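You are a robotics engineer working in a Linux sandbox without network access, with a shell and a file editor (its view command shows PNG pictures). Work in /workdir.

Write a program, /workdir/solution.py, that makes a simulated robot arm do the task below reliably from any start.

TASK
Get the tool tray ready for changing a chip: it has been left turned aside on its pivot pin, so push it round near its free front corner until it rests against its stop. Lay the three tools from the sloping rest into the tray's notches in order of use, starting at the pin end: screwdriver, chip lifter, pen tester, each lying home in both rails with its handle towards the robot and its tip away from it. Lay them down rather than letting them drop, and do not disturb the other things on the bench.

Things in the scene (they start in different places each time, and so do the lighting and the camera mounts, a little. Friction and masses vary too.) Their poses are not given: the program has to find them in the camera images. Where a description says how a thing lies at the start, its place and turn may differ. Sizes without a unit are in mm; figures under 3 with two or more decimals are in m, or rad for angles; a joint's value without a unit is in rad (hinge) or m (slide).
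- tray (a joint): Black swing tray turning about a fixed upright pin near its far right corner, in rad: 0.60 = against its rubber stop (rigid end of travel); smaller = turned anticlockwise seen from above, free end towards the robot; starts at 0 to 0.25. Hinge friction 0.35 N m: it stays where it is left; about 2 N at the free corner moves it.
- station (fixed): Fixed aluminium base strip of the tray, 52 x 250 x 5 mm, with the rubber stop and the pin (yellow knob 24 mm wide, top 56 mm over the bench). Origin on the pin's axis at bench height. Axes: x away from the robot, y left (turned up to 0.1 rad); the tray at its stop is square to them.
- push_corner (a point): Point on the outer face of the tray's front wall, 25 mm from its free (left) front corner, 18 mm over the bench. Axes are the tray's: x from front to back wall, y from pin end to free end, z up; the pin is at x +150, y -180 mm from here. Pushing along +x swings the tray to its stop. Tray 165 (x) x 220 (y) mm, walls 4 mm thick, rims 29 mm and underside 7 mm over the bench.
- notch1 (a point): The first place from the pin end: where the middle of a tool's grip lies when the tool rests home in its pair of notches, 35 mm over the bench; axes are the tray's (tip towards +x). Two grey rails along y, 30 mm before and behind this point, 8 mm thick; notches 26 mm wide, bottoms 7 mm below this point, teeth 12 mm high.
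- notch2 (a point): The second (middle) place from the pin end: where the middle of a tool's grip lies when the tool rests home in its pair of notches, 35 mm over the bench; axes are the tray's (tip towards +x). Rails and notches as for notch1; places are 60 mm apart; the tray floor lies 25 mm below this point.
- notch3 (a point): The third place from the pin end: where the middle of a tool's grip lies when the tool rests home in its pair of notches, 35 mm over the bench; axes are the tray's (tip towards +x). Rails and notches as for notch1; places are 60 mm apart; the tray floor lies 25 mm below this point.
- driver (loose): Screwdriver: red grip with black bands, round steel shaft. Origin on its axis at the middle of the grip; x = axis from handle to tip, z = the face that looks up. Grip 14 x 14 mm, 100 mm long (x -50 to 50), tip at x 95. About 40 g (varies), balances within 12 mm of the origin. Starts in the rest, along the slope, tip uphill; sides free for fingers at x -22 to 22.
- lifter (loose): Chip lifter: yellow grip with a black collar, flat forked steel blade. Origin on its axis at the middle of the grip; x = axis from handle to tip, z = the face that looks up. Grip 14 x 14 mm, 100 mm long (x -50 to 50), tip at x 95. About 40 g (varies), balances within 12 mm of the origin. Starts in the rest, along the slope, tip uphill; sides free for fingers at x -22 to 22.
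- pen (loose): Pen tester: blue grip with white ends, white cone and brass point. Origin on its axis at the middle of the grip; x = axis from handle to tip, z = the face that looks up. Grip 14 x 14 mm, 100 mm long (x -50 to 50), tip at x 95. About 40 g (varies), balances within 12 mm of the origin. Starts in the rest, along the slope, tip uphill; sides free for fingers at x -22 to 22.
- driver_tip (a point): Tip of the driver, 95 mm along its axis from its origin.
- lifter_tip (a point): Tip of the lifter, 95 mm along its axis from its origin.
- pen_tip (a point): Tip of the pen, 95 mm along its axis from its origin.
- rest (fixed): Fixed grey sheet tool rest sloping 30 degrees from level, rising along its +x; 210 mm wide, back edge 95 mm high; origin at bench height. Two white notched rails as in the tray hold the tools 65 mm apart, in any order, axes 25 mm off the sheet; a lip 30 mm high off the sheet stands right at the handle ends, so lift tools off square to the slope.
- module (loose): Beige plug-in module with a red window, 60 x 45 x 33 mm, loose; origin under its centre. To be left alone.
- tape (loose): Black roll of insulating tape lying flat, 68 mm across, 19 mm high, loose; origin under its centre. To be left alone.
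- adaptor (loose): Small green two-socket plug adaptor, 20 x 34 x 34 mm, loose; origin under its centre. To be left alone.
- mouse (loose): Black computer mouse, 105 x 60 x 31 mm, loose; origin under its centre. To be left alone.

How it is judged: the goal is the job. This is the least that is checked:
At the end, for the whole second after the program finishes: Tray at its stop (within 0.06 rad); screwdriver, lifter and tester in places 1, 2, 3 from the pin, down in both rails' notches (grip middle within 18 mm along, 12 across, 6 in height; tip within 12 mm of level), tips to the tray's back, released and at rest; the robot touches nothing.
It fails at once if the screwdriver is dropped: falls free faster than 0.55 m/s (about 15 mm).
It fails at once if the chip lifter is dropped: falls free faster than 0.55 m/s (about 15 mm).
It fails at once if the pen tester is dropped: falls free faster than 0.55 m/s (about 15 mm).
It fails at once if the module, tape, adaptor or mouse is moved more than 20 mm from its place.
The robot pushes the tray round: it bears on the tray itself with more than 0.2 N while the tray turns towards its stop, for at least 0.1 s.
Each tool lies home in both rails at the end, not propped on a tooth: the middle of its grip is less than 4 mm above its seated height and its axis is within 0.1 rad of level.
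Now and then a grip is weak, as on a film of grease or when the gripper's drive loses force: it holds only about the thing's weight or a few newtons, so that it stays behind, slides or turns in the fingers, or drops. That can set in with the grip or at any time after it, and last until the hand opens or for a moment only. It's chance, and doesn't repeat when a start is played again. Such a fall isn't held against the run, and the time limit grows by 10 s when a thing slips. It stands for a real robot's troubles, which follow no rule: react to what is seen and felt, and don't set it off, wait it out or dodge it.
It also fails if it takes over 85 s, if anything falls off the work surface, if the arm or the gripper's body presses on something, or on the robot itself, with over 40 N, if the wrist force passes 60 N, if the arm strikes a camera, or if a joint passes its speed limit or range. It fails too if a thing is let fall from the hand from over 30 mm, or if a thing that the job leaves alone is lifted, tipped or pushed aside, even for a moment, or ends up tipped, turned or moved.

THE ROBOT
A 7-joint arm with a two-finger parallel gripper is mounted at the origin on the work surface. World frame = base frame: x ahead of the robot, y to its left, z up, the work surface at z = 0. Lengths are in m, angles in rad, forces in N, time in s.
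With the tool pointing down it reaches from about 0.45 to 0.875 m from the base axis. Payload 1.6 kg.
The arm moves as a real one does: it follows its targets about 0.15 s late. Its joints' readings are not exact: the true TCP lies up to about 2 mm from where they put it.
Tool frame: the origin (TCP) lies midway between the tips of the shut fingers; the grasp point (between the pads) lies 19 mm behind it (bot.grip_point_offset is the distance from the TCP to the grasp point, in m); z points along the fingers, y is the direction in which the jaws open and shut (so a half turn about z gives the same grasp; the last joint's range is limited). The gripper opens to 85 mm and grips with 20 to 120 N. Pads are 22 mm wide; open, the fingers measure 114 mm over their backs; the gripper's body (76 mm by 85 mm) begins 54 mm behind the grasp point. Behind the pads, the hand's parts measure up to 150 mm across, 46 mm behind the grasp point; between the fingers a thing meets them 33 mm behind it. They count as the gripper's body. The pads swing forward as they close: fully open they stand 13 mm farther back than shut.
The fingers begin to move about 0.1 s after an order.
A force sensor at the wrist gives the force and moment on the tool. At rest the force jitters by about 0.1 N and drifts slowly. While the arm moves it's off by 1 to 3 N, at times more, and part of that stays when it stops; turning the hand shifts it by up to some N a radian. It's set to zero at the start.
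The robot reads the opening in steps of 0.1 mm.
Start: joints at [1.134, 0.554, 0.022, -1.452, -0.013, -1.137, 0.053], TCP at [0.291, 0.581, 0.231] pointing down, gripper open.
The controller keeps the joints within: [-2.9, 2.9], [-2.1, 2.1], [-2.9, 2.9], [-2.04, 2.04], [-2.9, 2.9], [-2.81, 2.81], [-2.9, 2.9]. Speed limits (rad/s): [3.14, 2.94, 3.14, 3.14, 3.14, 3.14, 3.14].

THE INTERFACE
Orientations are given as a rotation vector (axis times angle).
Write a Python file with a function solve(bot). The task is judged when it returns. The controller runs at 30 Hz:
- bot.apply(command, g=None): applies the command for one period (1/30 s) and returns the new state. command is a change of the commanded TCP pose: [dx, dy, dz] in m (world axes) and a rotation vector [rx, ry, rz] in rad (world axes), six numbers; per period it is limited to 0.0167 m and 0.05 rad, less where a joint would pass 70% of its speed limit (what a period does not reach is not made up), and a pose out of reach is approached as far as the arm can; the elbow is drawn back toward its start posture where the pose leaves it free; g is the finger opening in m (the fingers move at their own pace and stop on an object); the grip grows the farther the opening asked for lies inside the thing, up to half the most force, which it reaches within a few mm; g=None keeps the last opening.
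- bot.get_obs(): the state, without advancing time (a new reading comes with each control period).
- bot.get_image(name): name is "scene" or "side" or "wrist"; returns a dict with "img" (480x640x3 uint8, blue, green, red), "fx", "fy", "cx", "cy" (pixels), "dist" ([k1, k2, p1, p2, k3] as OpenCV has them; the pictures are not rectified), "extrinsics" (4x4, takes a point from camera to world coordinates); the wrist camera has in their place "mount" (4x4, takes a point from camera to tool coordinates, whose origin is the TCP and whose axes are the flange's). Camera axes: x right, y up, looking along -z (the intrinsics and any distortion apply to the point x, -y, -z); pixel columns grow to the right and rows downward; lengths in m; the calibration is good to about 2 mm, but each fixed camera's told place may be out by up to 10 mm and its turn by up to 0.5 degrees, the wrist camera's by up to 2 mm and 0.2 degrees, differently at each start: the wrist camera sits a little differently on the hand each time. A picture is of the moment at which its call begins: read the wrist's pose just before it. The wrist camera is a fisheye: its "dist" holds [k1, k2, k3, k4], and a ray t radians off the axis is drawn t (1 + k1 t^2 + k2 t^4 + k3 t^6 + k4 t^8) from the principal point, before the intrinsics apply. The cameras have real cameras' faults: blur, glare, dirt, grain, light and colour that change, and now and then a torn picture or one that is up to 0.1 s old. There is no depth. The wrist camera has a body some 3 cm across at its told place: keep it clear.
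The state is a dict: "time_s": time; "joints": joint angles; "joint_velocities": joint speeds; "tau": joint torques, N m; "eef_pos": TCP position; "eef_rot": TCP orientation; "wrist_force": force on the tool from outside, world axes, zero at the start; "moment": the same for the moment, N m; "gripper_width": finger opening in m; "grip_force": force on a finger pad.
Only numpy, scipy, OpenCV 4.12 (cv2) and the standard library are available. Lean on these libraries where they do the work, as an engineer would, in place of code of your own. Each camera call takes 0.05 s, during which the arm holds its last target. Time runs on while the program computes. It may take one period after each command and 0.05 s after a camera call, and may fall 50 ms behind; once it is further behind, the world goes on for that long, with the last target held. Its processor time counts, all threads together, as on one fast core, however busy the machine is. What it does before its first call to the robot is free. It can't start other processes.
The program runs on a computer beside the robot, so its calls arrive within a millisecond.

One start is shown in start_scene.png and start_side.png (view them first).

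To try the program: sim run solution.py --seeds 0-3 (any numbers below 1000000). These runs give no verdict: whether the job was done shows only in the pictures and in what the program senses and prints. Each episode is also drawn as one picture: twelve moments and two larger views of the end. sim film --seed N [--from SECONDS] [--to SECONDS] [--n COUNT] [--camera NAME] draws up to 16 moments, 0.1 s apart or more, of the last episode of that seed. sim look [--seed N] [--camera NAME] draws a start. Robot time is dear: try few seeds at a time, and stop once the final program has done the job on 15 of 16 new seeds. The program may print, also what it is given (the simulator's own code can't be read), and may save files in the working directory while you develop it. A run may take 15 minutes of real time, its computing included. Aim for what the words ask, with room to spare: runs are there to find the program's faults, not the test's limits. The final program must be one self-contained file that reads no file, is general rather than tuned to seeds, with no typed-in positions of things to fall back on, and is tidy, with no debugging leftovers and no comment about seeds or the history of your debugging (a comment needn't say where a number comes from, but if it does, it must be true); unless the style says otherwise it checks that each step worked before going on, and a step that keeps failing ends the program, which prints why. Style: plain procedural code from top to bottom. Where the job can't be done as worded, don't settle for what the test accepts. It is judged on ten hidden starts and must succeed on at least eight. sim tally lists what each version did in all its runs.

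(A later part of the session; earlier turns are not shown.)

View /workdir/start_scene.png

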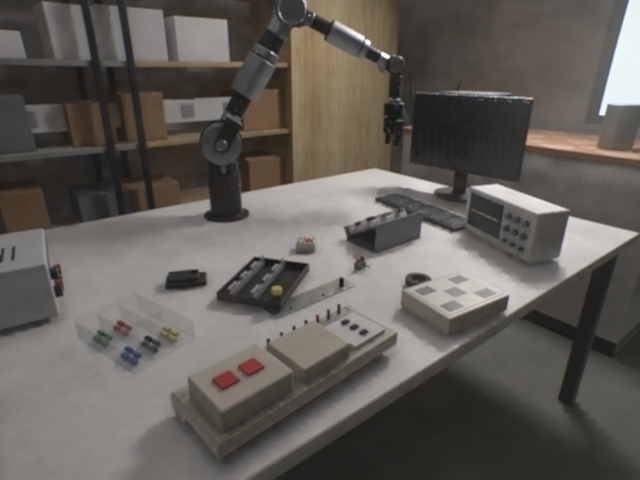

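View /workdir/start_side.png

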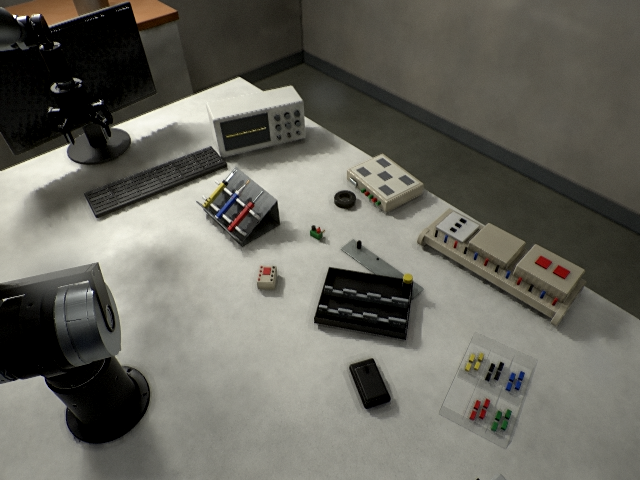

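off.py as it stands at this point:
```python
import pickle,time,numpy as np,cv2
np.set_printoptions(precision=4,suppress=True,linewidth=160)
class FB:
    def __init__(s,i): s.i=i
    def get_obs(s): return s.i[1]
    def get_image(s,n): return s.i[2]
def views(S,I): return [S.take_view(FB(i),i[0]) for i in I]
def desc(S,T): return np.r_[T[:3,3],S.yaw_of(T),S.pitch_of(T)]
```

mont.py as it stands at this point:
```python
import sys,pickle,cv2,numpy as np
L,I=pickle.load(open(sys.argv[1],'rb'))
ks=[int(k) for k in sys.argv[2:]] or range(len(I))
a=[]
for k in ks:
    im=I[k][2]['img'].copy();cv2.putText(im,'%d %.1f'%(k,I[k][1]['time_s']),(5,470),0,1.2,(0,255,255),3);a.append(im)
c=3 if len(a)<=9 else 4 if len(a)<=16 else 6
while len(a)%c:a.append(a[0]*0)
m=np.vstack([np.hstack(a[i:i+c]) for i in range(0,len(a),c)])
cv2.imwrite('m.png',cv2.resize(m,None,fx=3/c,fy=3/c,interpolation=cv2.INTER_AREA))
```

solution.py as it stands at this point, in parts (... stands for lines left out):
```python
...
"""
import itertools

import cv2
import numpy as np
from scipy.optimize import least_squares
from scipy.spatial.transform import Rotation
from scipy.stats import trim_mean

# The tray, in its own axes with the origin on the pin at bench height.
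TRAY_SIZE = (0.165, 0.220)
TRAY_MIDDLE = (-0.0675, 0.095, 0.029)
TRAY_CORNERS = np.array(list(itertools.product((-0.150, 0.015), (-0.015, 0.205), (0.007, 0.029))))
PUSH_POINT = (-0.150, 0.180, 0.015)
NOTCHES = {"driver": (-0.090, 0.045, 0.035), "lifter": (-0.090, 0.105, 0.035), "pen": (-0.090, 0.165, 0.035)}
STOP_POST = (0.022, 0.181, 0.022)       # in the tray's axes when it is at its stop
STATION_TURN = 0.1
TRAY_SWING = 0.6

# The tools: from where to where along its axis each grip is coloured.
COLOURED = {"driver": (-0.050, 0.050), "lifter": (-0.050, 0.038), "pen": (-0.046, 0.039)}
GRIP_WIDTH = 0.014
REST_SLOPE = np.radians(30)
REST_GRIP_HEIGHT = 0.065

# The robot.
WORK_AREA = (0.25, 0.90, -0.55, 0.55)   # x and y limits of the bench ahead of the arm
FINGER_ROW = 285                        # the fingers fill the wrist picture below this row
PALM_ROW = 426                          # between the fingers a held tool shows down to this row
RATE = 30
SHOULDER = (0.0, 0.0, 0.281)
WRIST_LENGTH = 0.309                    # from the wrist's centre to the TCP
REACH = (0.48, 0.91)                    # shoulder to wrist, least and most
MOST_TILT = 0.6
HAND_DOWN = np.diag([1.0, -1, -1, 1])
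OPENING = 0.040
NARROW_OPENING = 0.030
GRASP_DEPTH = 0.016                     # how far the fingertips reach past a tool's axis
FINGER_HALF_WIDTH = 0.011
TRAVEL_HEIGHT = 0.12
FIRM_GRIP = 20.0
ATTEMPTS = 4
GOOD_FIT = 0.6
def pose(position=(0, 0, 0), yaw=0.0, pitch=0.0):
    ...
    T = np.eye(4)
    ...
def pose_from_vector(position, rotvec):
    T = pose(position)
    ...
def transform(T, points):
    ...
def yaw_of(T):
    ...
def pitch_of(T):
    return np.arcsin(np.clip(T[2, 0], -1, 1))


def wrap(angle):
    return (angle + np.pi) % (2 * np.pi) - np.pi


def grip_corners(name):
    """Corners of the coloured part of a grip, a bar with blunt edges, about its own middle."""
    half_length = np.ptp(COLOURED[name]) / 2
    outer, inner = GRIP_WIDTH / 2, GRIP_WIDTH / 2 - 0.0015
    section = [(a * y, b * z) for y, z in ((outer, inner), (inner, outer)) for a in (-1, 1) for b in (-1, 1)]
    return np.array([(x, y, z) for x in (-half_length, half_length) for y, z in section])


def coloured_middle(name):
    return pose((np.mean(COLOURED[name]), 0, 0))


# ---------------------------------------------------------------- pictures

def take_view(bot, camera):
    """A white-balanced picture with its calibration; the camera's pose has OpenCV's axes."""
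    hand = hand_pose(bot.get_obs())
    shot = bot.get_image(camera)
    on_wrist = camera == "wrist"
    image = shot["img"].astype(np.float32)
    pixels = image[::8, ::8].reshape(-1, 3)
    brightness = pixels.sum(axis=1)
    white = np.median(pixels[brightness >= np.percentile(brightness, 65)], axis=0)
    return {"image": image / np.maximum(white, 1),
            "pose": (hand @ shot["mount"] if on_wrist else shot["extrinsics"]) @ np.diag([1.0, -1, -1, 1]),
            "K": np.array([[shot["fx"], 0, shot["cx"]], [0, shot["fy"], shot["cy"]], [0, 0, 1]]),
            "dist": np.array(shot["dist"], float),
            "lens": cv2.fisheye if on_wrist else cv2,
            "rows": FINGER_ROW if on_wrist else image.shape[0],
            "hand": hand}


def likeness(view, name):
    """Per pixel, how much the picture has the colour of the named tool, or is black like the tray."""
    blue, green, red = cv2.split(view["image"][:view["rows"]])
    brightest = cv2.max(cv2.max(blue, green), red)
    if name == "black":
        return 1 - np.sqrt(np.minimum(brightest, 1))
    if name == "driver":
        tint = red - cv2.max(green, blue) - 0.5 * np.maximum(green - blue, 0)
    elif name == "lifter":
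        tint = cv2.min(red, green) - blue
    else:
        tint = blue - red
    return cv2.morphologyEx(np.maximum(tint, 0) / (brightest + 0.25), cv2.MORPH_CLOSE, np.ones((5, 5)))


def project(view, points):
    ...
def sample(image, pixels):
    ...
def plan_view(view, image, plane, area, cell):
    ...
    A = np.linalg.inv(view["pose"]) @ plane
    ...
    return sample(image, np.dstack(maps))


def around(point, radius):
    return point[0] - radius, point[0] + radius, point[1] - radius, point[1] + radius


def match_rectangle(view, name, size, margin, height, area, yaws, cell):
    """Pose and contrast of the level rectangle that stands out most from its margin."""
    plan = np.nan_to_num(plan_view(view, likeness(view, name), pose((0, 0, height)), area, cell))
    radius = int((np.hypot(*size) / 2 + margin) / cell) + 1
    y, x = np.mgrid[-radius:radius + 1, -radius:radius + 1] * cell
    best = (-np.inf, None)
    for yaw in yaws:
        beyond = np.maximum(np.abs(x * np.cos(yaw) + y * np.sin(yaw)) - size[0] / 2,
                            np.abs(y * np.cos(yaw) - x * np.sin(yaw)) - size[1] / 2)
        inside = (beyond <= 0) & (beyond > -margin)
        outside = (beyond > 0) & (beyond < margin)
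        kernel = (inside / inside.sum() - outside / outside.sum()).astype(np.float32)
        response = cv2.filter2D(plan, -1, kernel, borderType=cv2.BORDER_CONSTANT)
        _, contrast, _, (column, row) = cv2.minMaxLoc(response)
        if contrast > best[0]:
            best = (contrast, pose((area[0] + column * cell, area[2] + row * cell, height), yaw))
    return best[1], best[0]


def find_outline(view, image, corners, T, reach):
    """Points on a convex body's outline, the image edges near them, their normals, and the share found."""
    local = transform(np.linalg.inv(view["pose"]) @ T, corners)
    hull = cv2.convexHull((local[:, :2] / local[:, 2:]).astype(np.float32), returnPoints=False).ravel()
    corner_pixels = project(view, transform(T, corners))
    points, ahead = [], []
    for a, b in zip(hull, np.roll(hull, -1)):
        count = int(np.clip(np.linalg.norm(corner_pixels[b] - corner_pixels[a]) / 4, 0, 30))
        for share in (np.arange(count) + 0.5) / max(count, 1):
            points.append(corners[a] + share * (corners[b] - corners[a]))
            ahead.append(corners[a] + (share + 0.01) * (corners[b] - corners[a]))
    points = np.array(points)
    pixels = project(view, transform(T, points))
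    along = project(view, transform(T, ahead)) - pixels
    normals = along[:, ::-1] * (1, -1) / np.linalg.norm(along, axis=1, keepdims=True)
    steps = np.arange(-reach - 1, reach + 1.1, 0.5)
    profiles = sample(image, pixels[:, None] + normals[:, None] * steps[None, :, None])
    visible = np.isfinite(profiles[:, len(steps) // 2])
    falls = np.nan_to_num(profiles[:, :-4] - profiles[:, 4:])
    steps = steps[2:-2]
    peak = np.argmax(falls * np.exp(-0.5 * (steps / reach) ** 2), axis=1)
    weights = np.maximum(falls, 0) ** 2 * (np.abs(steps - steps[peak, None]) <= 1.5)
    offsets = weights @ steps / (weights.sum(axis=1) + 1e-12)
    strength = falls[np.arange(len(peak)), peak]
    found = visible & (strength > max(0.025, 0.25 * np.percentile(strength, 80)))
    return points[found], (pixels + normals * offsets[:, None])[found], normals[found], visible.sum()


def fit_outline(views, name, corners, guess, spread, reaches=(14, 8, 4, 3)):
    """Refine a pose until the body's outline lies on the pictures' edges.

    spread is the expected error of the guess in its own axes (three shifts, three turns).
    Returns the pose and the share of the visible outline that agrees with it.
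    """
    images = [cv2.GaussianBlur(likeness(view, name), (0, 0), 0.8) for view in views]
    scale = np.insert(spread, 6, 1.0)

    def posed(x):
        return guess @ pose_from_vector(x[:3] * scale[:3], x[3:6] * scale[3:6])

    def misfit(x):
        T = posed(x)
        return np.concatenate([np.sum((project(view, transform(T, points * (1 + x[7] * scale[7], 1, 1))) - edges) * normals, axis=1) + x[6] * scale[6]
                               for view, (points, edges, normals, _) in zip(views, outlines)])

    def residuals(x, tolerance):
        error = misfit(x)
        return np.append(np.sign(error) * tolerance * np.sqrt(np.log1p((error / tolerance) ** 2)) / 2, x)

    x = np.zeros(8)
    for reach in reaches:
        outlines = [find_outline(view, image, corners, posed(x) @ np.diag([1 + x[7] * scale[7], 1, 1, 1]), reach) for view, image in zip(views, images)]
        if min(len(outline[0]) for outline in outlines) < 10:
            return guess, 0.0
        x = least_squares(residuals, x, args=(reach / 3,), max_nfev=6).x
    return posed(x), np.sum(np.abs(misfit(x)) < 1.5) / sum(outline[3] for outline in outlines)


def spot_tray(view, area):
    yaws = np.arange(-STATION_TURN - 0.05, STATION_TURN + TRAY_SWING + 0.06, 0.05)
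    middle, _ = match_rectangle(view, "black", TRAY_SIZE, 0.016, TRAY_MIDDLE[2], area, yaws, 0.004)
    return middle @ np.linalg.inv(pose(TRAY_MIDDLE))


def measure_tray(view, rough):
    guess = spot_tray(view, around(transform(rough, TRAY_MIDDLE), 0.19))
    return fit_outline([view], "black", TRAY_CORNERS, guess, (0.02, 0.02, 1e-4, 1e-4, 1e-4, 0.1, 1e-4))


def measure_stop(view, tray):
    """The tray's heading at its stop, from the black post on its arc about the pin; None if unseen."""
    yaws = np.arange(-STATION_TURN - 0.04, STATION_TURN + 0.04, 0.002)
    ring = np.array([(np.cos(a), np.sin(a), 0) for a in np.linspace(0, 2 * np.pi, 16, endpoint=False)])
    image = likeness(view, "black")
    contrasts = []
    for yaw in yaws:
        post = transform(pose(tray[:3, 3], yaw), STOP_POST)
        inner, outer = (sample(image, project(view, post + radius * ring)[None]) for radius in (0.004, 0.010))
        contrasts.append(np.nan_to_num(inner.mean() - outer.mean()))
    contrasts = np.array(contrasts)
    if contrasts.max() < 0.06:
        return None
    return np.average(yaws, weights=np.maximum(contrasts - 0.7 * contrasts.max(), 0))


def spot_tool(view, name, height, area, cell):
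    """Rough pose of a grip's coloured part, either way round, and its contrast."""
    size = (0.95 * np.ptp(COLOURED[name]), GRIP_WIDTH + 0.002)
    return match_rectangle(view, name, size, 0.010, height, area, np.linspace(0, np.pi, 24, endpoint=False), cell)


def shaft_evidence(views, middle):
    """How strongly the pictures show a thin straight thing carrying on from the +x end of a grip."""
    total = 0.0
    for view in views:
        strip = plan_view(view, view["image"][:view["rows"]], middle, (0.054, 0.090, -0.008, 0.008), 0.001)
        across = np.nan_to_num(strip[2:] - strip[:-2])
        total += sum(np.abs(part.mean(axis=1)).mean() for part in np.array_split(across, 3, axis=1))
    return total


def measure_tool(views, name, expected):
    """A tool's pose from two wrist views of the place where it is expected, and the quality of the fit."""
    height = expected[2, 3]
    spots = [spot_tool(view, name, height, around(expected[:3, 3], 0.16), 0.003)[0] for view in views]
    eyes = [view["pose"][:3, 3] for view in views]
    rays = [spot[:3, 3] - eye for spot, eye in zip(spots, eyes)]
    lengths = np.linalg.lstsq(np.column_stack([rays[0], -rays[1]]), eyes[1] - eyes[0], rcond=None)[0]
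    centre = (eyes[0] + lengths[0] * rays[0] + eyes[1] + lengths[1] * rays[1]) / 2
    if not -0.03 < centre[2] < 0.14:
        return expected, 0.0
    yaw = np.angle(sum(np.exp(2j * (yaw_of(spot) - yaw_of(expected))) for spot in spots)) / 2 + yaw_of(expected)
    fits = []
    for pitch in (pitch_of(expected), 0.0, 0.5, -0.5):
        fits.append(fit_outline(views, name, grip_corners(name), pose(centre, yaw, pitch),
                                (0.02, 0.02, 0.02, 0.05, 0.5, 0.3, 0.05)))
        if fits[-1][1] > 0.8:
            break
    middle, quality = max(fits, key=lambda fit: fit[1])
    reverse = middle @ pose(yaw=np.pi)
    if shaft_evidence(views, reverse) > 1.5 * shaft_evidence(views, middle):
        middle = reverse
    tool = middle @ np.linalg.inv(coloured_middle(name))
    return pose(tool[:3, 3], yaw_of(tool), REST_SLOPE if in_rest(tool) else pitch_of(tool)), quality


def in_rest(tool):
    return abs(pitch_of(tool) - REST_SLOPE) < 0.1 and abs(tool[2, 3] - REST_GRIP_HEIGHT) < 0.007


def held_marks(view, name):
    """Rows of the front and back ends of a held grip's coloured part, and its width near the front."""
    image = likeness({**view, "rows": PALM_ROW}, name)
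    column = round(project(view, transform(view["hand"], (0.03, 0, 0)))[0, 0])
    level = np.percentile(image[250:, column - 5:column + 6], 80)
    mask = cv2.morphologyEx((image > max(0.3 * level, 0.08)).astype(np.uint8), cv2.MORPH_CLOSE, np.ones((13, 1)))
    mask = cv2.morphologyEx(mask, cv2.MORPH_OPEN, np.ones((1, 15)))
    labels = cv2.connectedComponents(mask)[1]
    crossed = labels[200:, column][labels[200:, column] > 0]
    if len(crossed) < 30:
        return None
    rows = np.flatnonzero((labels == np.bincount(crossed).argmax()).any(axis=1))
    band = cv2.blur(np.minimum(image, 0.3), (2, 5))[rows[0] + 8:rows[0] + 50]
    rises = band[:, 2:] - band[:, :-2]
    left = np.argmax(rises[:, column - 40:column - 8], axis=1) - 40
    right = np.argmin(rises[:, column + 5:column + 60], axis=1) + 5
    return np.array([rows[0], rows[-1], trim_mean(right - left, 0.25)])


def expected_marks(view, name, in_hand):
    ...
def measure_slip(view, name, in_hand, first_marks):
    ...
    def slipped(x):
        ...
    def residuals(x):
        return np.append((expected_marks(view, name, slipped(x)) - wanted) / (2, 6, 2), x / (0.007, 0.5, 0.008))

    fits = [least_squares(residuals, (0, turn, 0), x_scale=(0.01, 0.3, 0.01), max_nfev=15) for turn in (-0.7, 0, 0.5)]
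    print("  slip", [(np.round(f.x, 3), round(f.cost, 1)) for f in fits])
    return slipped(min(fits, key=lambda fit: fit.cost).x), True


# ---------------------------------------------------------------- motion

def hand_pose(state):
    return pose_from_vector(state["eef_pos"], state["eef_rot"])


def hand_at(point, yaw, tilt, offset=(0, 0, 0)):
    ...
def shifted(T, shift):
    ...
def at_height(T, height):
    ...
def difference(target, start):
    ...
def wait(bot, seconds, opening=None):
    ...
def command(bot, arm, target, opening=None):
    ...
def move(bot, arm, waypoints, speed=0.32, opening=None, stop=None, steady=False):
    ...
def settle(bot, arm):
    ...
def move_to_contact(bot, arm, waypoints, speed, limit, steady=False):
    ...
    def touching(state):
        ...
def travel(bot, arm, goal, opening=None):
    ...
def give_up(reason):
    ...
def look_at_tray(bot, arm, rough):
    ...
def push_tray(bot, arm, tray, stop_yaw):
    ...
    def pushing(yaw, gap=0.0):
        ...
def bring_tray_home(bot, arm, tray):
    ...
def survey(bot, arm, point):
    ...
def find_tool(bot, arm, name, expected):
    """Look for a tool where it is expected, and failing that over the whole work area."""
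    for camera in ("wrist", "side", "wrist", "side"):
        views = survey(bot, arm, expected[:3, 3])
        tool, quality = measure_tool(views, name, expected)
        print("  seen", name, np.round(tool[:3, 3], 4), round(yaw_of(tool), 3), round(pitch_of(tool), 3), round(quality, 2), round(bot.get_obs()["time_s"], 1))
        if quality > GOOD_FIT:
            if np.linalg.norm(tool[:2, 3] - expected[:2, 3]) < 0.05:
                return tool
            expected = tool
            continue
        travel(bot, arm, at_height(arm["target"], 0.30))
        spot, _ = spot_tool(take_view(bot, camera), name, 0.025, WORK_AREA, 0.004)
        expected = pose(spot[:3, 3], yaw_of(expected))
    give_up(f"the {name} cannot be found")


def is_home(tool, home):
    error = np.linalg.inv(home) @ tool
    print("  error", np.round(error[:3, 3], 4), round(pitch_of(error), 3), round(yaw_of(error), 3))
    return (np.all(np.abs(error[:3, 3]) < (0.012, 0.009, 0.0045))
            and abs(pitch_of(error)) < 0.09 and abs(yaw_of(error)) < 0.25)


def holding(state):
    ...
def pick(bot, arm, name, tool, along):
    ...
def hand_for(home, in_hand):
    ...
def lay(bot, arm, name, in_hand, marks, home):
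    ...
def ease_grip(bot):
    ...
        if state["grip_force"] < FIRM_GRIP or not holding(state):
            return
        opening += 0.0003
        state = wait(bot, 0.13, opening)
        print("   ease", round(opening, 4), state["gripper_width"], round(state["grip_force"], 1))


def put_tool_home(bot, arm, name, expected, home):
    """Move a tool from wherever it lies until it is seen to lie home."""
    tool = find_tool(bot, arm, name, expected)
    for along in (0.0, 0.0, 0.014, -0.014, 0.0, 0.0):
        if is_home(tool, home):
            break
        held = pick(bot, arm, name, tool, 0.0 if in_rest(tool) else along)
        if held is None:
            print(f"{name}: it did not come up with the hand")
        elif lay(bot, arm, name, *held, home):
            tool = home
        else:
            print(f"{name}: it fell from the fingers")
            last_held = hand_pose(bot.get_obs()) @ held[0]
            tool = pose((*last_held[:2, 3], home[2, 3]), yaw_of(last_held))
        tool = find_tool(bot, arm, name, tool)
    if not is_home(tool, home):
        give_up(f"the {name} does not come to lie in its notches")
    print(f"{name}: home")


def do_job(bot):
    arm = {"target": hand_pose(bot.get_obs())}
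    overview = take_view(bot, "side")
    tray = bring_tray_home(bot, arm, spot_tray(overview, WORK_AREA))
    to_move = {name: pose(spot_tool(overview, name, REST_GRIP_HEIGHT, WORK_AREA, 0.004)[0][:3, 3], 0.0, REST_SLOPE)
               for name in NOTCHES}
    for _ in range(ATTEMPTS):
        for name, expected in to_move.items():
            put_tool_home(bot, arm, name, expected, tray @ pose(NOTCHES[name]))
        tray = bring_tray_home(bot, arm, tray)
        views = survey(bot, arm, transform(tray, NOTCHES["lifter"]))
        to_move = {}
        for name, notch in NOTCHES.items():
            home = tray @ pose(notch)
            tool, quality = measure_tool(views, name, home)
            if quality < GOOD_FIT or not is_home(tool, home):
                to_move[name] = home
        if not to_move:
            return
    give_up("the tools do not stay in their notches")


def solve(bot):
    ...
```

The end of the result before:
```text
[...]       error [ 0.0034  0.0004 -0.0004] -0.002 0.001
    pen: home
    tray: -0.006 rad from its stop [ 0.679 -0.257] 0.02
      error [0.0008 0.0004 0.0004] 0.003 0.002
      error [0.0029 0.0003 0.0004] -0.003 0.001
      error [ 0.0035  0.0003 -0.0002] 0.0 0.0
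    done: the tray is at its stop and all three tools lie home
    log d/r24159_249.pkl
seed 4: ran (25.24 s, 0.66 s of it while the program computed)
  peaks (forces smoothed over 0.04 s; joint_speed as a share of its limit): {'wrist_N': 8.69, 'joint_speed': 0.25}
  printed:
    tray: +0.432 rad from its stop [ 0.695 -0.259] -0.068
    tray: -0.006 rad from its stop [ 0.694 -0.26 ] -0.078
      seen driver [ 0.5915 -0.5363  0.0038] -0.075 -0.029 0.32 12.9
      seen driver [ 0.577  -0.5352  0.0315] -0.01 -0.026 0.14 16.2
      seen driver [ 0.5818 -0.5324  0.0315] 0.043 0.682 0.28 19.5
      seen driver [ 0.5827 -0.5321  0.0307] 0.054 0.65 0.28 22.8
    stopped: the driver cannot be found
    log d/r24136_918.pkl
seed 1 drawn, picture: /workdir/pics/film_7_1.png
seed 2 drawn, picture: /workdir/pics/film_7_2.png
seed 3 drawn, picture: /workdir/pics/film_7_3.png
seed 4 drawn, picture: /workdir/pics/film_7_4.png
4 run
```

```bash
cd /workdir; cat > t8.py <<'E'
from off import *
import solution as S,glob
out=[]
for f in ['d/r24163_470.pkl','d/r24162_850.pkl','d/r24159_249.pkl','d/r24136_918.pkl']:
    L,I=pickle.load(open(f,'rb'));v=views(S,I[:1])[0]
    row=[cv2.resize(I[0][2]['img'][120:460,150:560],None,fx=1.1,fy=1.1)]
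    for n in S.NOTCHES: row.append(cv2.cvtColor(cv2.resize((S.likeness(v,n)[120:460,150:560]*350).clip(0,255).astype('u1'),None,fx=1.1,fy=1.1),8)); T,c=S.spot_tool(v,n,.065,S.WORK_AREA,.004);print(n,desc(S,T),c)
    out.append(np.hstack(row))
cv2.imwrite('m2.png',np.vstack(out))
E
python3 t8.py; python3 mont.py d/r24163_470.pkl 1 3 4 5 6 9 10 11 12 15 16 22
```

View /workdir/m2.png

View /workdir/m.png

```text
driver [0.502  0.262  0.065  0.5236 0.    ] 0.37821531295776367
lifter [0.482  0.382  0.065  0.5236 0.    ] 0.284109890460968
pen [0.494  0.322  0.065  0.5236 0.    ] 0.31592145562171936
driver [0.586  0.262  0.065  0.3927 0.    ] 0.31628867983818054
lifter [0.582  0.194  0.065  0.3927 0.    ] 0.2395486980676651
pen [0.582  0.326  0.065  0.5236 0.    ] 0.2669060528278351
driver [0.53   0.294  0.065  0.5236 0.    ] 0.3709375858306885
lifter [0.586  0.186  0.065  0.5236 0.    ] 0.2154557853937149
pen [0.546  0.234  0.065  0.5236 0.    ] 0.35518157482147217
driver [ 0.538  -0.542   0.065   0.1309  0.    ] 0.24129077792167664
lifter [ 0.614  -0.474   0.065   0.1309  0.    ] 0.21536128222942352
pen [0.522  0.17   0.065  0.5236 0.    ] 0.2797481417655945
```

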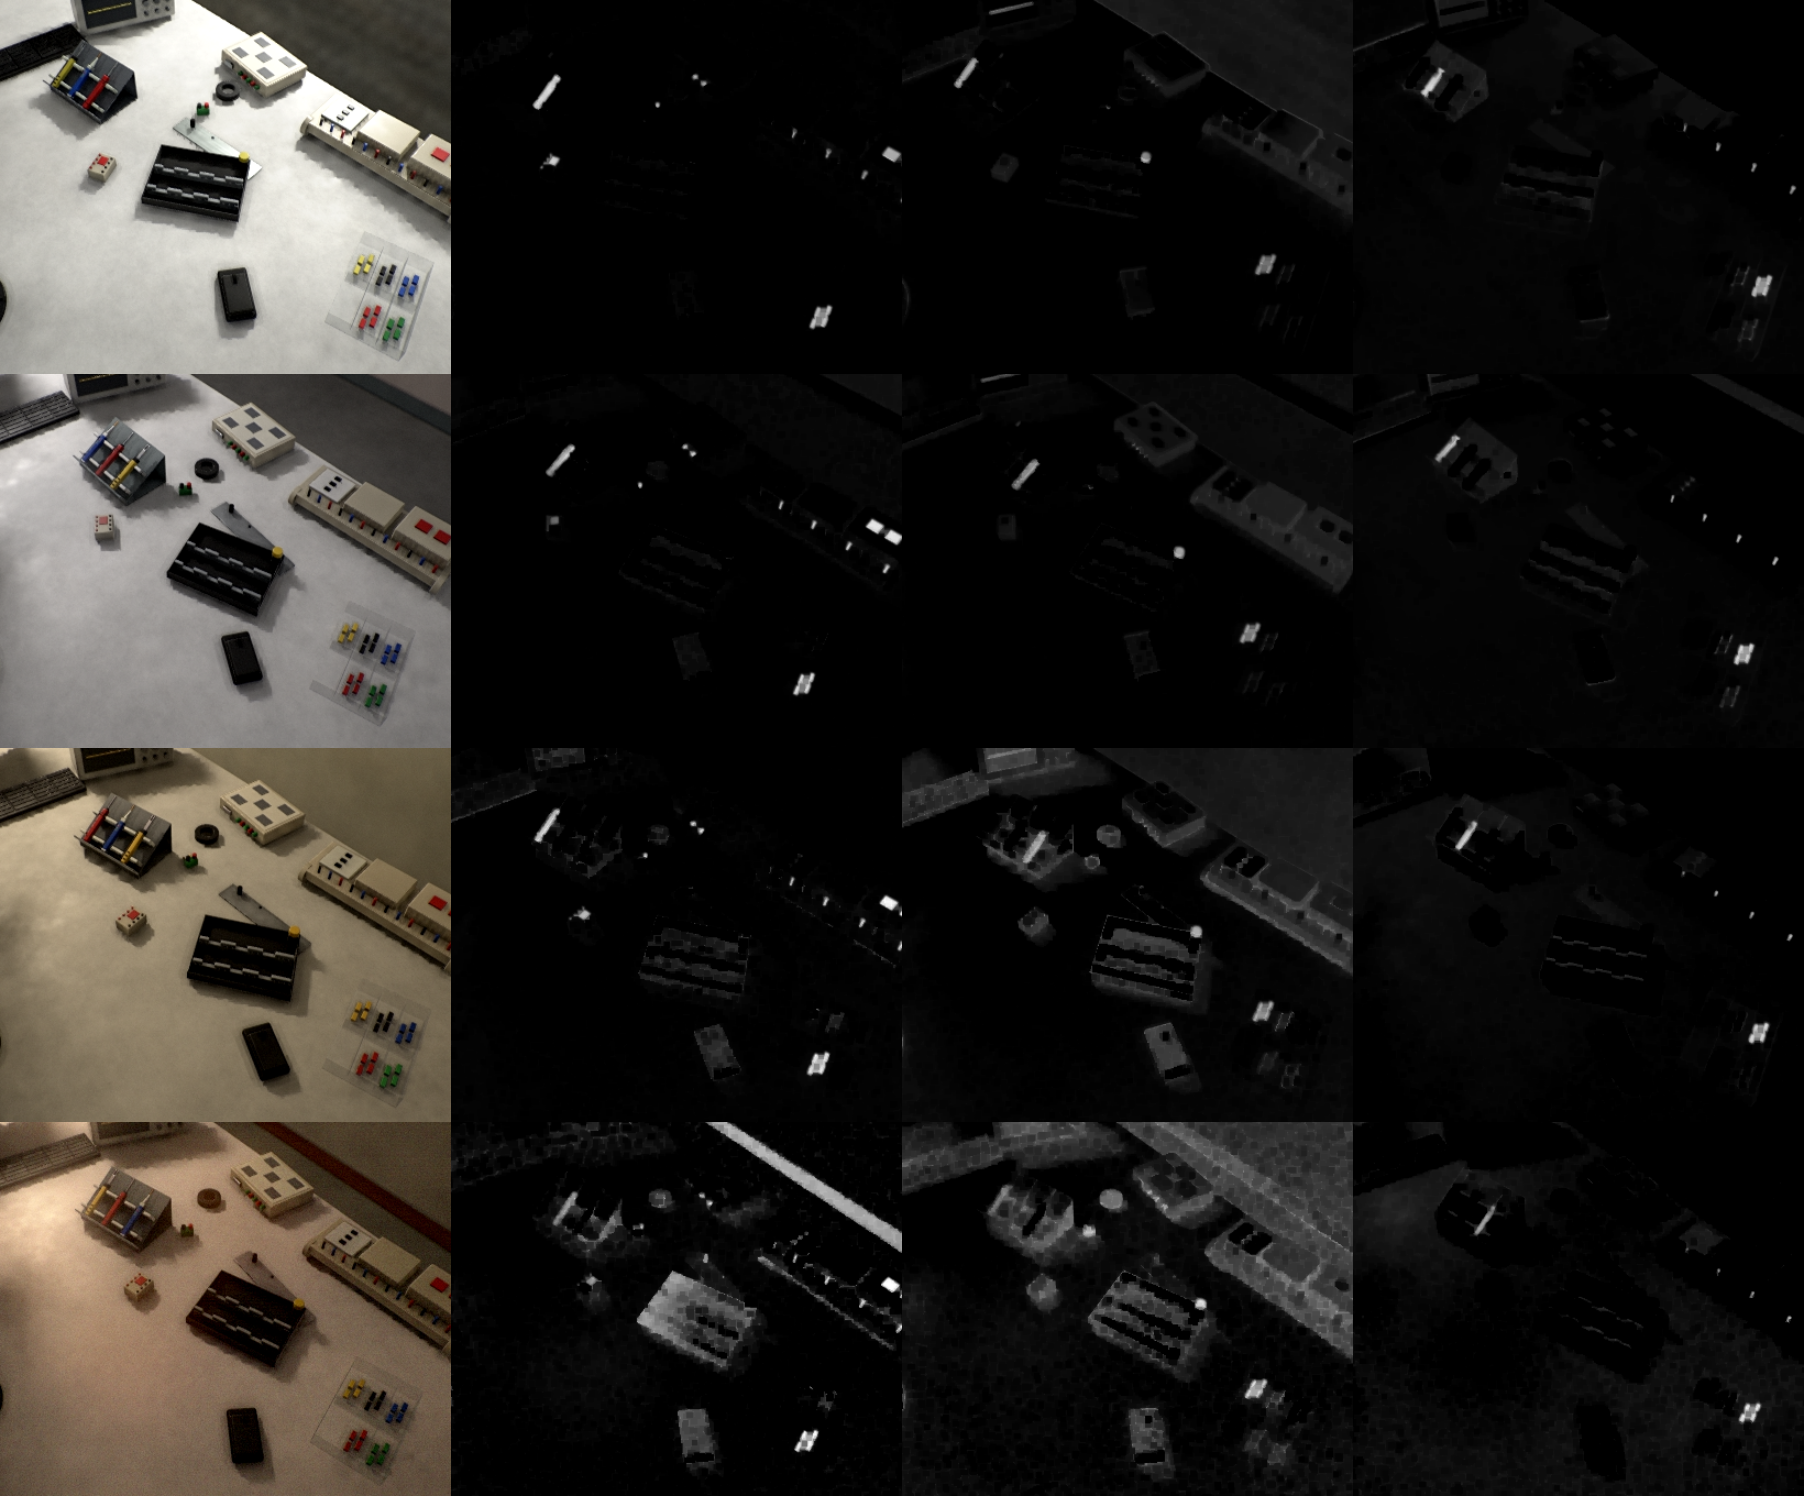

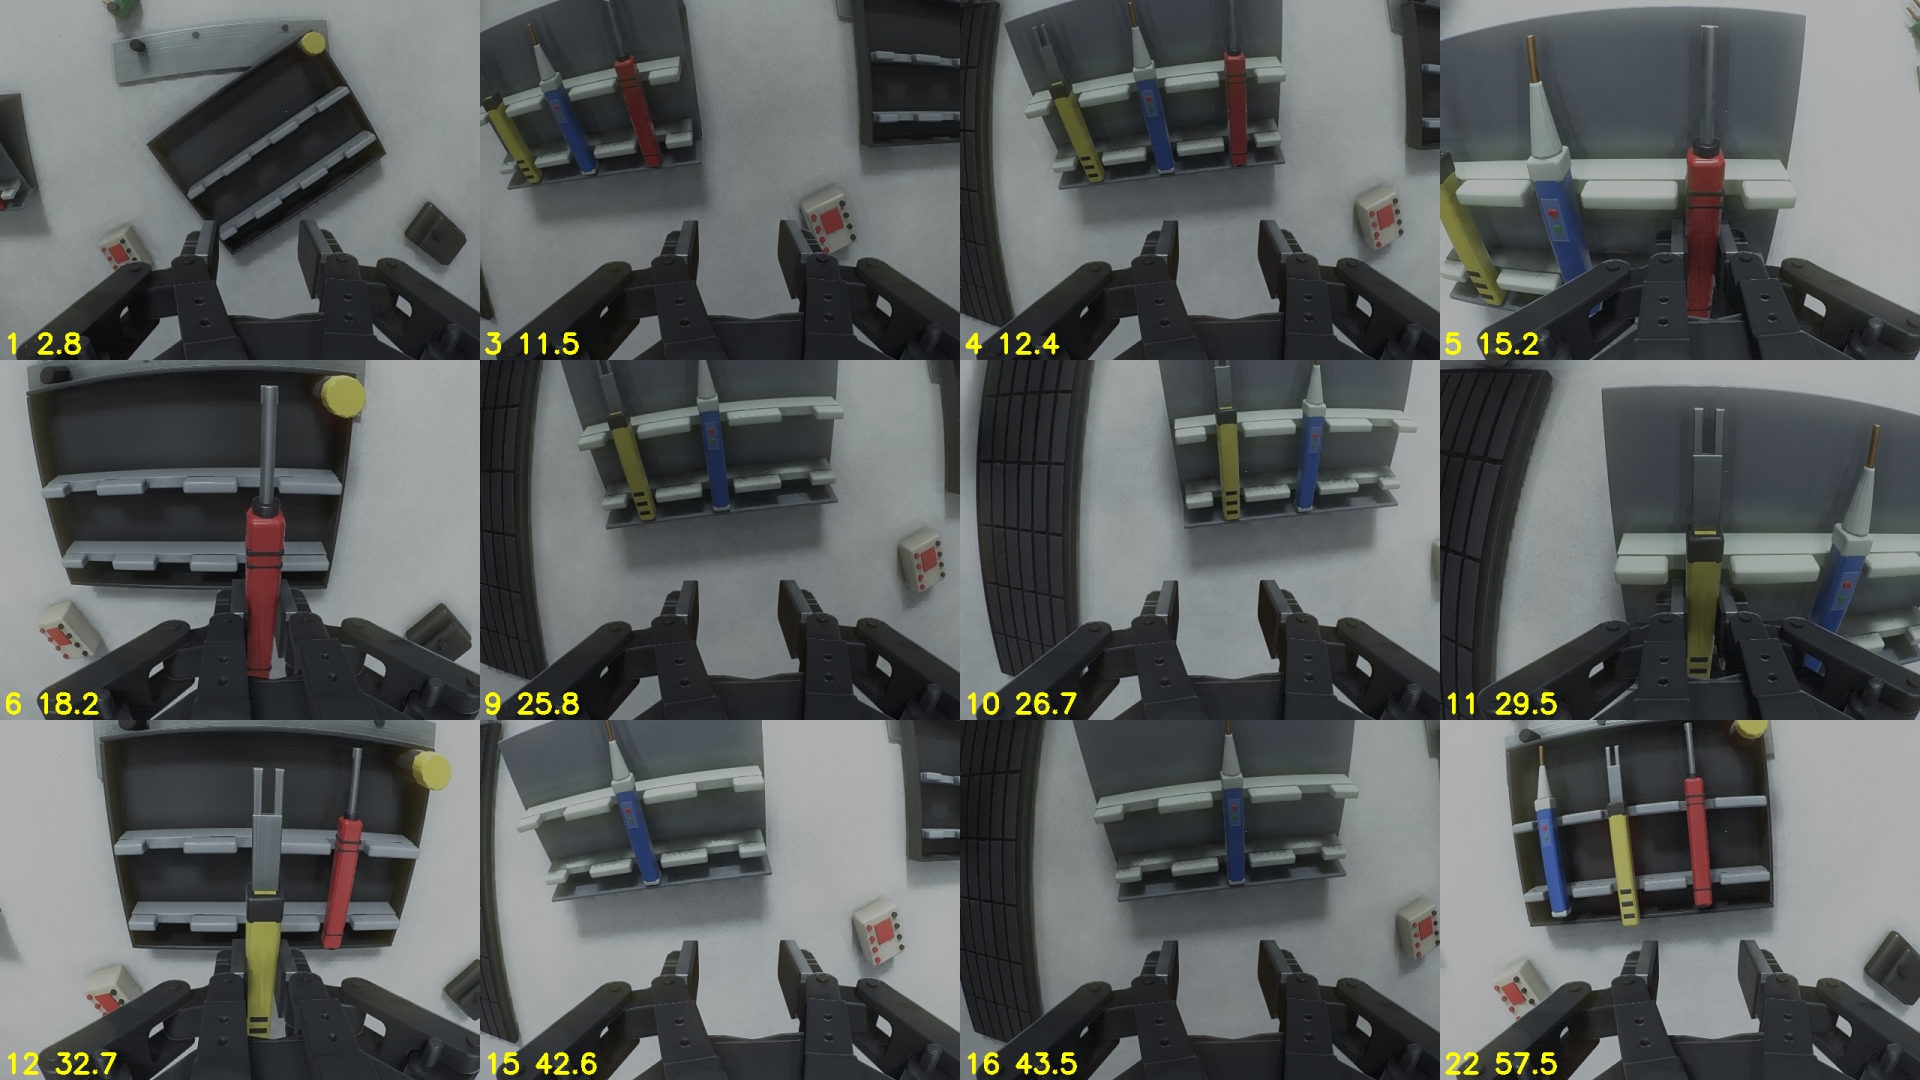

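```bash
cd /workdir; cp solution.py old2.py; python3 - <<'E'
s=open('solution.py').read()
def cut(a,b,new):
    global s
    i=s.index(a);j=s.index(b,i);s=s[:i]+new+s[j:]
cut("def grip_corners","def coloured_middle",'''def grip_corners(name):
    """Corners of the coloured part of a grip, a bar with blunt edges, about its own middle.

    Where a collar or cap hides an end face, the colour ends at the top edge: the bar is undercut there.
    """
    half_length = np.ptp(COLOURED[name]) / 2
    outer, inner = GRIP_WIDTH / 2, GRIP_WIDTH / 2 - 0.0015
    section = [(a * y, b * z) for y, z in ((outer, inner), (inner, outer)) for a in (-1, 1) for b in (-1, 1)]
    return np.array([(end * (half_length - 0.7 * (outer - z) * (end in CAPPED_ENDS[name])), y, z)
                     for end in (-1, 1) for y, z in section])


''')
s=s.replace("GRIP_WIDTH = 0.014\n",'CAPPED_ENDS = {"driver": (), "lifter": (1,), "pen": (-1, 1)}\nGRIP_WIDTH = 0.014\n')
s=s.replace('image = shot["img"].astype(np.float32)','image = cv2.GaussianBlur(shot["img"].astype(np.float32), (0, 0), 0.7)')
s=s.replace("cv2.GaussianBlur(likeness(view, name), (0, 0), 0.8)","likeness(view, name)")
cut("def match_rectangle","def find_outline",'''def best_place(view, name, height, area, yaws, cell, score):
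    """The level pose, among the yaws, at which score(plan view along that yaw) peaks within the area."""
    image = likeness(view, name)
    middle = (np.mean(area[:2]), np.mean(area[2:]), height)
    radius = np.hypot(area[1] - area[0], area[3] - area[2]) / 2
    y, x = (np.indices((round(2 * radius / cell) + 1,) * 2) * cell - radius).astype(np.float32)
    best = (-np.inf, None)
    for yaw in yaws:
        plane = pose(middle, yaw)
        response = score(np.nan_to_num(plan_view(view, image, plane, around((0, 0), radius), cell)))
        inside = ((np.abs(x * np.cos(yaw) - y * np.sin(yaw)) < middle[0] - area[0])
                  & (np.abs(x * np.sin(yaw) + y * np.cos(yaw)) < middle[1] - area[2]))
        _, peak, _, (column, row) = cv2.minMaxLoc(response, inside.astype(np.uint8))
        if peak > best[0]:
            best = (peak, plane @ pose((x[row, column], y[row, column], 0)))
    return best[1]


def box_mean(plan, size, cell):
    return cv2.blur(plan, tuple(2 * int(side / cell / 2) + 1 for side in size))


''')
cut("def spot_tray","def measure_tray",'''def spot_tray(view, area):
    """Rough pose of the tray: a rectangle of its size that is dark up to its edge and light beyond."""
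    cell, margin = 0.004, 0.032

    def score(plan):
        sizes = [np.add(TRAY_SIZE, grown) for grown in (-margin, 0, margin)]
        inner, whole, outer = (box_mean(plan, size, cell) * size.prod() for size in sizes)
        return ((whole - inner) / (sizes[1].prod() - sizes[0].prod())
                - (outer - whole) / (sizes[2].prod() - sizes[1].prod()))

    yaws = np.arange(-STATION_TURN - 0.05, STATION_TURN + TRAY_SWING + 0.06, 0.05)
    return best_place(view, "black", TRAY_MIDDLE[2], area, yaws, cell, score) @ np.linalg.inv(pose(TRAY_MIDDLE))


''')
cut("def spot_tool","def shaft_evidence",'''def spot_tool(view, name, height, area, cell):
    """Rough pose, either way round, of a bar of the grip's colour that stands out all along both sides."""
    third = np.ptp(COLOURED[name]) / 3
    along, across = round(third / cell), round(0.017 / cell)

    def score(plan):
        bar = box_mean(plan, (third, GRIP_WIDTH), cell)
        ridge = bar - np.maximum(np.roll(bar, across, axis=0), np.roll(bar, -across, axis=0))
        thirds = [np.roll(ridge, shift, axis=1) for shift in (-along, 0, along)]
        return np.min(thirds, axis=0) + 0.5 * np.mean(thirds, axis=0)

    return best_place(view, name, height, area, np.linspace(0, np.pi, 24, endpoint=False), cell, score)


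''')
s=s.replace("0.16), 0.003)[0] for","0.15), 0.003) for").replace("spot, _ = spot_tool","spot = spot_tool").replace("0.004)[0][:3, 3]","0.004)[:3, 3]")
cut("def held_marks","# ---------------------------------------------------------------- motion",'''def held_marks(view, name):
    """Where the colour of a held grip begins in the wrist picture, and how wide it is there, in pixels."""
    image = likeness({**view, "rows": PALM_ROW}, name)
    column = round(project(view, transform(view["hand"], (0.03, 0, 0)))[0, 0])
    profile = np.median(image[:, column - 12:column + 13], axis=1)
    coloured = profile > max(0.4 * np.percentile(profile[250:], 80), 0.08)
    front = np.argmax(np.convolve(coloured, np.ones(12), "valid") == 12)
    band = cv2.blur(np.minimum(image, 0.3), (2, 5))[front + 8:front + 50]
    rises = band[:, 2:] - band[:, :-2]
    left = np.argmax(rises[:, column - 40:column - 8], axis=1) - 40
    right = np.argmin(rises[:, column + 5:column + 60], axis=1) + 5
    return np.array([front, np.median(right - left)])


''')
s=s.replace("from scipy.stats import trim_mean\n","")
s=s.replace("(-0.090, 0.045","(-0.088, 0.045").replace("(-0.090, 0.105","(-0.088, 0.105").replace("(-0.090, 0.165","(-0.088, 0.165")
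s=s.replace("NOTCHES = {","# Where the middle of each grip goes: a little behind midway between the rails, so that its end clears the front wall.\nNOTCHES = {")
s=s.replace("(0.012, 0.009, 0.0045)","(0.009, 0.009, 0.0045)")
cut("def lay(","def put_tool_home",'''def lower(bot, arm, goal, warily):
    """Lower the held tool towards goal until it touches; how far above goal the hand then is."""
    near = shifted(goal, (0, 0, 0.014))
    if not move_to_contact(bot, arm, [near], 0.025 if warily else 0.09, 4.0, steady=warily):
        move_to_contact(bot, arm, [shifted(goal, (0, 0, -0.005))], 0.013, 2.5, steady=True)
    print("  touched", round(arm["target"][2, 3] - goal[2, 3], 4))
    return arm["target"][2, 3] - goal[2, 3]


def lay(bot, arm, name, in_hand, marks, home):
    """Carry the held tool to its notches, lower it until it rests there, and let go; False if it fell."""
    goal = hand_for(home, in_hand)
    route = [at_height(T, TRAVEL_HEIGHT) for T in (arm["target"], goal)]
    if move(bot, arm, route, 0.25, stop=lambda state: not holding(state)):
        settle(bot, arm)
    if not holding(bot.get_obs()):
        return False
    now = held_marks(take_view(bot, "wrist"), name)
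    print("  marks", marks, now)
    slipped = np.any(np.abs(now - marks) > (4, 6))
    if slipped:
        print(f"{name}: it has moved in the fingers")
    excess = lower(bot, arm, goal, slipped)
    if excess > 0.03:
        print(f"{name}: it hangs tip down, turning the hand to suit")
        droop = np.arcsin(min((excess + FLOOR_DEPTH) / TIP_LENGTH, 0.95))
        goal = hand_for(home, in_hand @ pose(pitch=-droop))
        move(bot, arm, [shifted(arm["target"], (0, 0, 0.01)), shifted(goal, (0, 0, excess + 0.01))], 0.1)
        settle(bot, arm)
        excess = lower(bot, arm, goal, True)
    state = bot.get_obs()
    if excess > 0.004 and holding(state):
        print(f"{name}: it touches early, easing the grip so that it settles on both rails")
        if state["grip_force"] > 2 * FIRM_GRIP:
            wait(bot, 0.3, state["gripper_width"] + 0.0008)
        move_to_contact(bot, arm, [shifted(goal, (0, 0, -0.002))], 0.015, 10.0, steady=True)
        print("  pressed", round(arm["target"][2, 3] - goal[2, 3], 4), bot.get_obs()["grip_force"])
    wait(bot, 0.1)
    wait(bot, 0.45, OPENING)
    move(bot, arm, [shifted(arm["target"], (0, 0, 0.04))], 0.15)
    return True


''')
s=s.replace("REST_SLOPE = ","TIP_LENGTH = 0.095\nREST_SLOPE = ").replace("STOP_POST = ","FLOOR_DEPTH = 0.025                     # of the tray's floor below a seated tool's axis\nSTOP_POST = ",1)
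open('solution.py','w').write(s)
E
cat > t9.py <<'E'
from off import *
import solution as S,glob,sys
cv2.setNumThreads(1)
# replay all side views, tray views and surveys
for f in sys.argv[1:]:
    L,I=pickle.load(open(f,'rb'));V=views(S,I);t=time.process_time()
    tr=S.spot_tray(V[0],S.WORK_AREA);T,q=S.measure_tray(V[1],tr);print(f,desc(S,tr),desc(S,T),round(q,2),S.measure_stop(V[1],T))
    sp={n:S.spot_tool(V[0],n,.065,S.WORK_AREA,.004) for n in S.NOTCHES};print(round(time.process_time()-t,2))
    for n in sp:
        print(' ',n,desc(S,sp[n]))
        for k in range(2,len(V)-1):
            a,b=V[k]['hand'],V[k+1]['hand']
            if abs(abs(a[1,3]-b[1,3])-.085)<.01 and abs(a[2,3]-b[2,3])<.01 and np.linalg.norm((a+b)[:2,3]/2+(.04,0)-sp[n][:2,3])<.04:
                t=time.process_time();M,q=S.measure_tool(V[k:k+2],n,S.pose(sp[n][:3,3],0,.524));print('      ',k,desc(S,M),round(q,2),round(time.process_time()-t,2))
        print('      marks',[S.held_marks(V[k],n) for k in range(len(V)) if .01<I[k][1]['gripper_width']<.02 and S.likeness(dict(V[k],rows=400),n)[270:320,345:360].mean()>.15])
E
python3 t9.py d/r2*.pkl; python3 mont.py d/r24136_918.pkl 0 1 2 3 4 5
```

View /workdir/m.png

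```text
d/r23852_792.pkl [ 0.6106 -0.2983  0.      0.25    0.    ] [ 0.6261 -0.2888 -0.      0.2981  0.    ] 0.96 -0.08656692019734606
0.25
  driver [0.4857 0.213  0.065  0.5236 0.    ]
       3 [0.4998 0.2175 0.0652 0.1142 0.5236] 0.96 0.07
       7 [0.4993 0.2172 0.0644 0.1076 0.5236] 0.94 0.07
      marks [array([203.,  49.]), array([202.,  49.]), array([202. ,  49.5]), array([204.,  50.])]
  lifter [0.4888 0.2795 0.065  0.5236 0.    ]
       14 [0.4951 0.2798 0.0644 0.122  0.5236] 0.9 0.07
       18 [0.4955 0.2796 0.0661 0.1232 0.5236] 0.89 0.07
      marks [array([241.,  46.]), array([236.,  46.]), array([236.,  45.]), array([236.,  52.])]
  pen [0.4966 0.1506 0.065  0.3927 0.    ]
       25 [0.5098 0.1538 0.068  0.1173 0.5236] 0.98 0.07
      marks [array([243.,  46.]), array([243.,  45.])]
d/r24136_918.pkl [ 0.6811 -0.2655  0.      0.35    0.    ] [ 0.6948 -0.2592 -0.      0.3638  0.    ] 0.95 -0.0680878251005352
0.24
  driver [0.5302 0.248  0.065  0.5236 0.    ]
      marks []
  lifter [ 0.6122 -0.4748  0.065   0.      0.    ]
      marks []
  pen [0.5241 0.1705 0.065  0.5236 0.    ]
      marks []
d/r24159_249.pkl [ 0.6773 -0.2618  0.      0.6     0.    ] [ 0.6798 -0.2563 -0.      0.5915  0.    ] 0.96 0.02778045445407361
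0.23
  driver [0.5344 0.2966 0.065  0.5236 0.    ]
       3 [0.5436 0.3085 0.0663 0.1914 0.5236] 0.95 0.07
      marks [array([207.,  50.]), array([209.,  50.])]
  lifter [0.5722 0.1752 0.065  0.5236 0.    ]
       9 [0.5715 0.1801 0.0686 0.1972 0.5236] 1.0 0.07
      marks [array([243.,  47.]), array([243.,  46.])]
  pen [0.5471 0.2346 0.065  0.5236 0.    ]
       15 [0.5584 0.2454 0.0673 0.1951 0.5236] 0.93 0.07
      marks [array([240.,  49.]), array([240.,  47.])]
d/r24162_850.pkl [ 0.6791 -0.2365  0.      0.35    0.    ] [ 0.674  -0.2421 -0.      0.364  -0.    ] 0.96 -0.07255544992257067
0.23
  driver [0.5777 0.2578 0.065  0.3927 0.    ]
       3 [0.5565 0.2394 0.0644 0.0061 0.5236] 0.98 0.07
      marks [array([208.,  49.]), array([209.,  49.])]
  lifter [0.5748 0.1917 0.065  0.3927 0.    ]
       9 [0.5613 0.1756 0.0678 0.0074 0.5236] 0.99 0.07
      marks [array([264.,  46.]), array([264. ,  46.5])]
  pen [0.5621 0.3163 0.065  0.3927 0.    ]
       15 [0.5594 0.3041 0.0658 0.0042 0.5236] 0.99 0.07
      marks [array([235. ,  46.5])]
d/r24163_470.pkl [ 0.6436 -0.1346  0.      0.6     0.    ] [ 0.6513 -0.1207 -0.      0.608   0.    ] 0.94 0.10058970376229295
0.25
  driver [0.5058 0.2662 0.065  0.5236 0.    ]
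       3 [0.514  0.279  0.0653 0.1207 0.5236] 0.98 0.07
      marks [array([208.,  48.]), array([209.,  51.])]
  lifter [0.4844 0.3832 0.065  0.5236 0.    ]
       9 [0.5015 0.4048 0.0676 0.1169 0.5236] 0.96 0.07
      marks [array([267.,  43.]), array([268.,  47.])]
  pen [0.4986 0.3267 0.065  0.5236 0.    ]
       15 [0.509  0.3411 0.066  0.1173 0.5236] 0.96 0.07
      marks [array([241.,  46.]), array([241.,  48.])]
```

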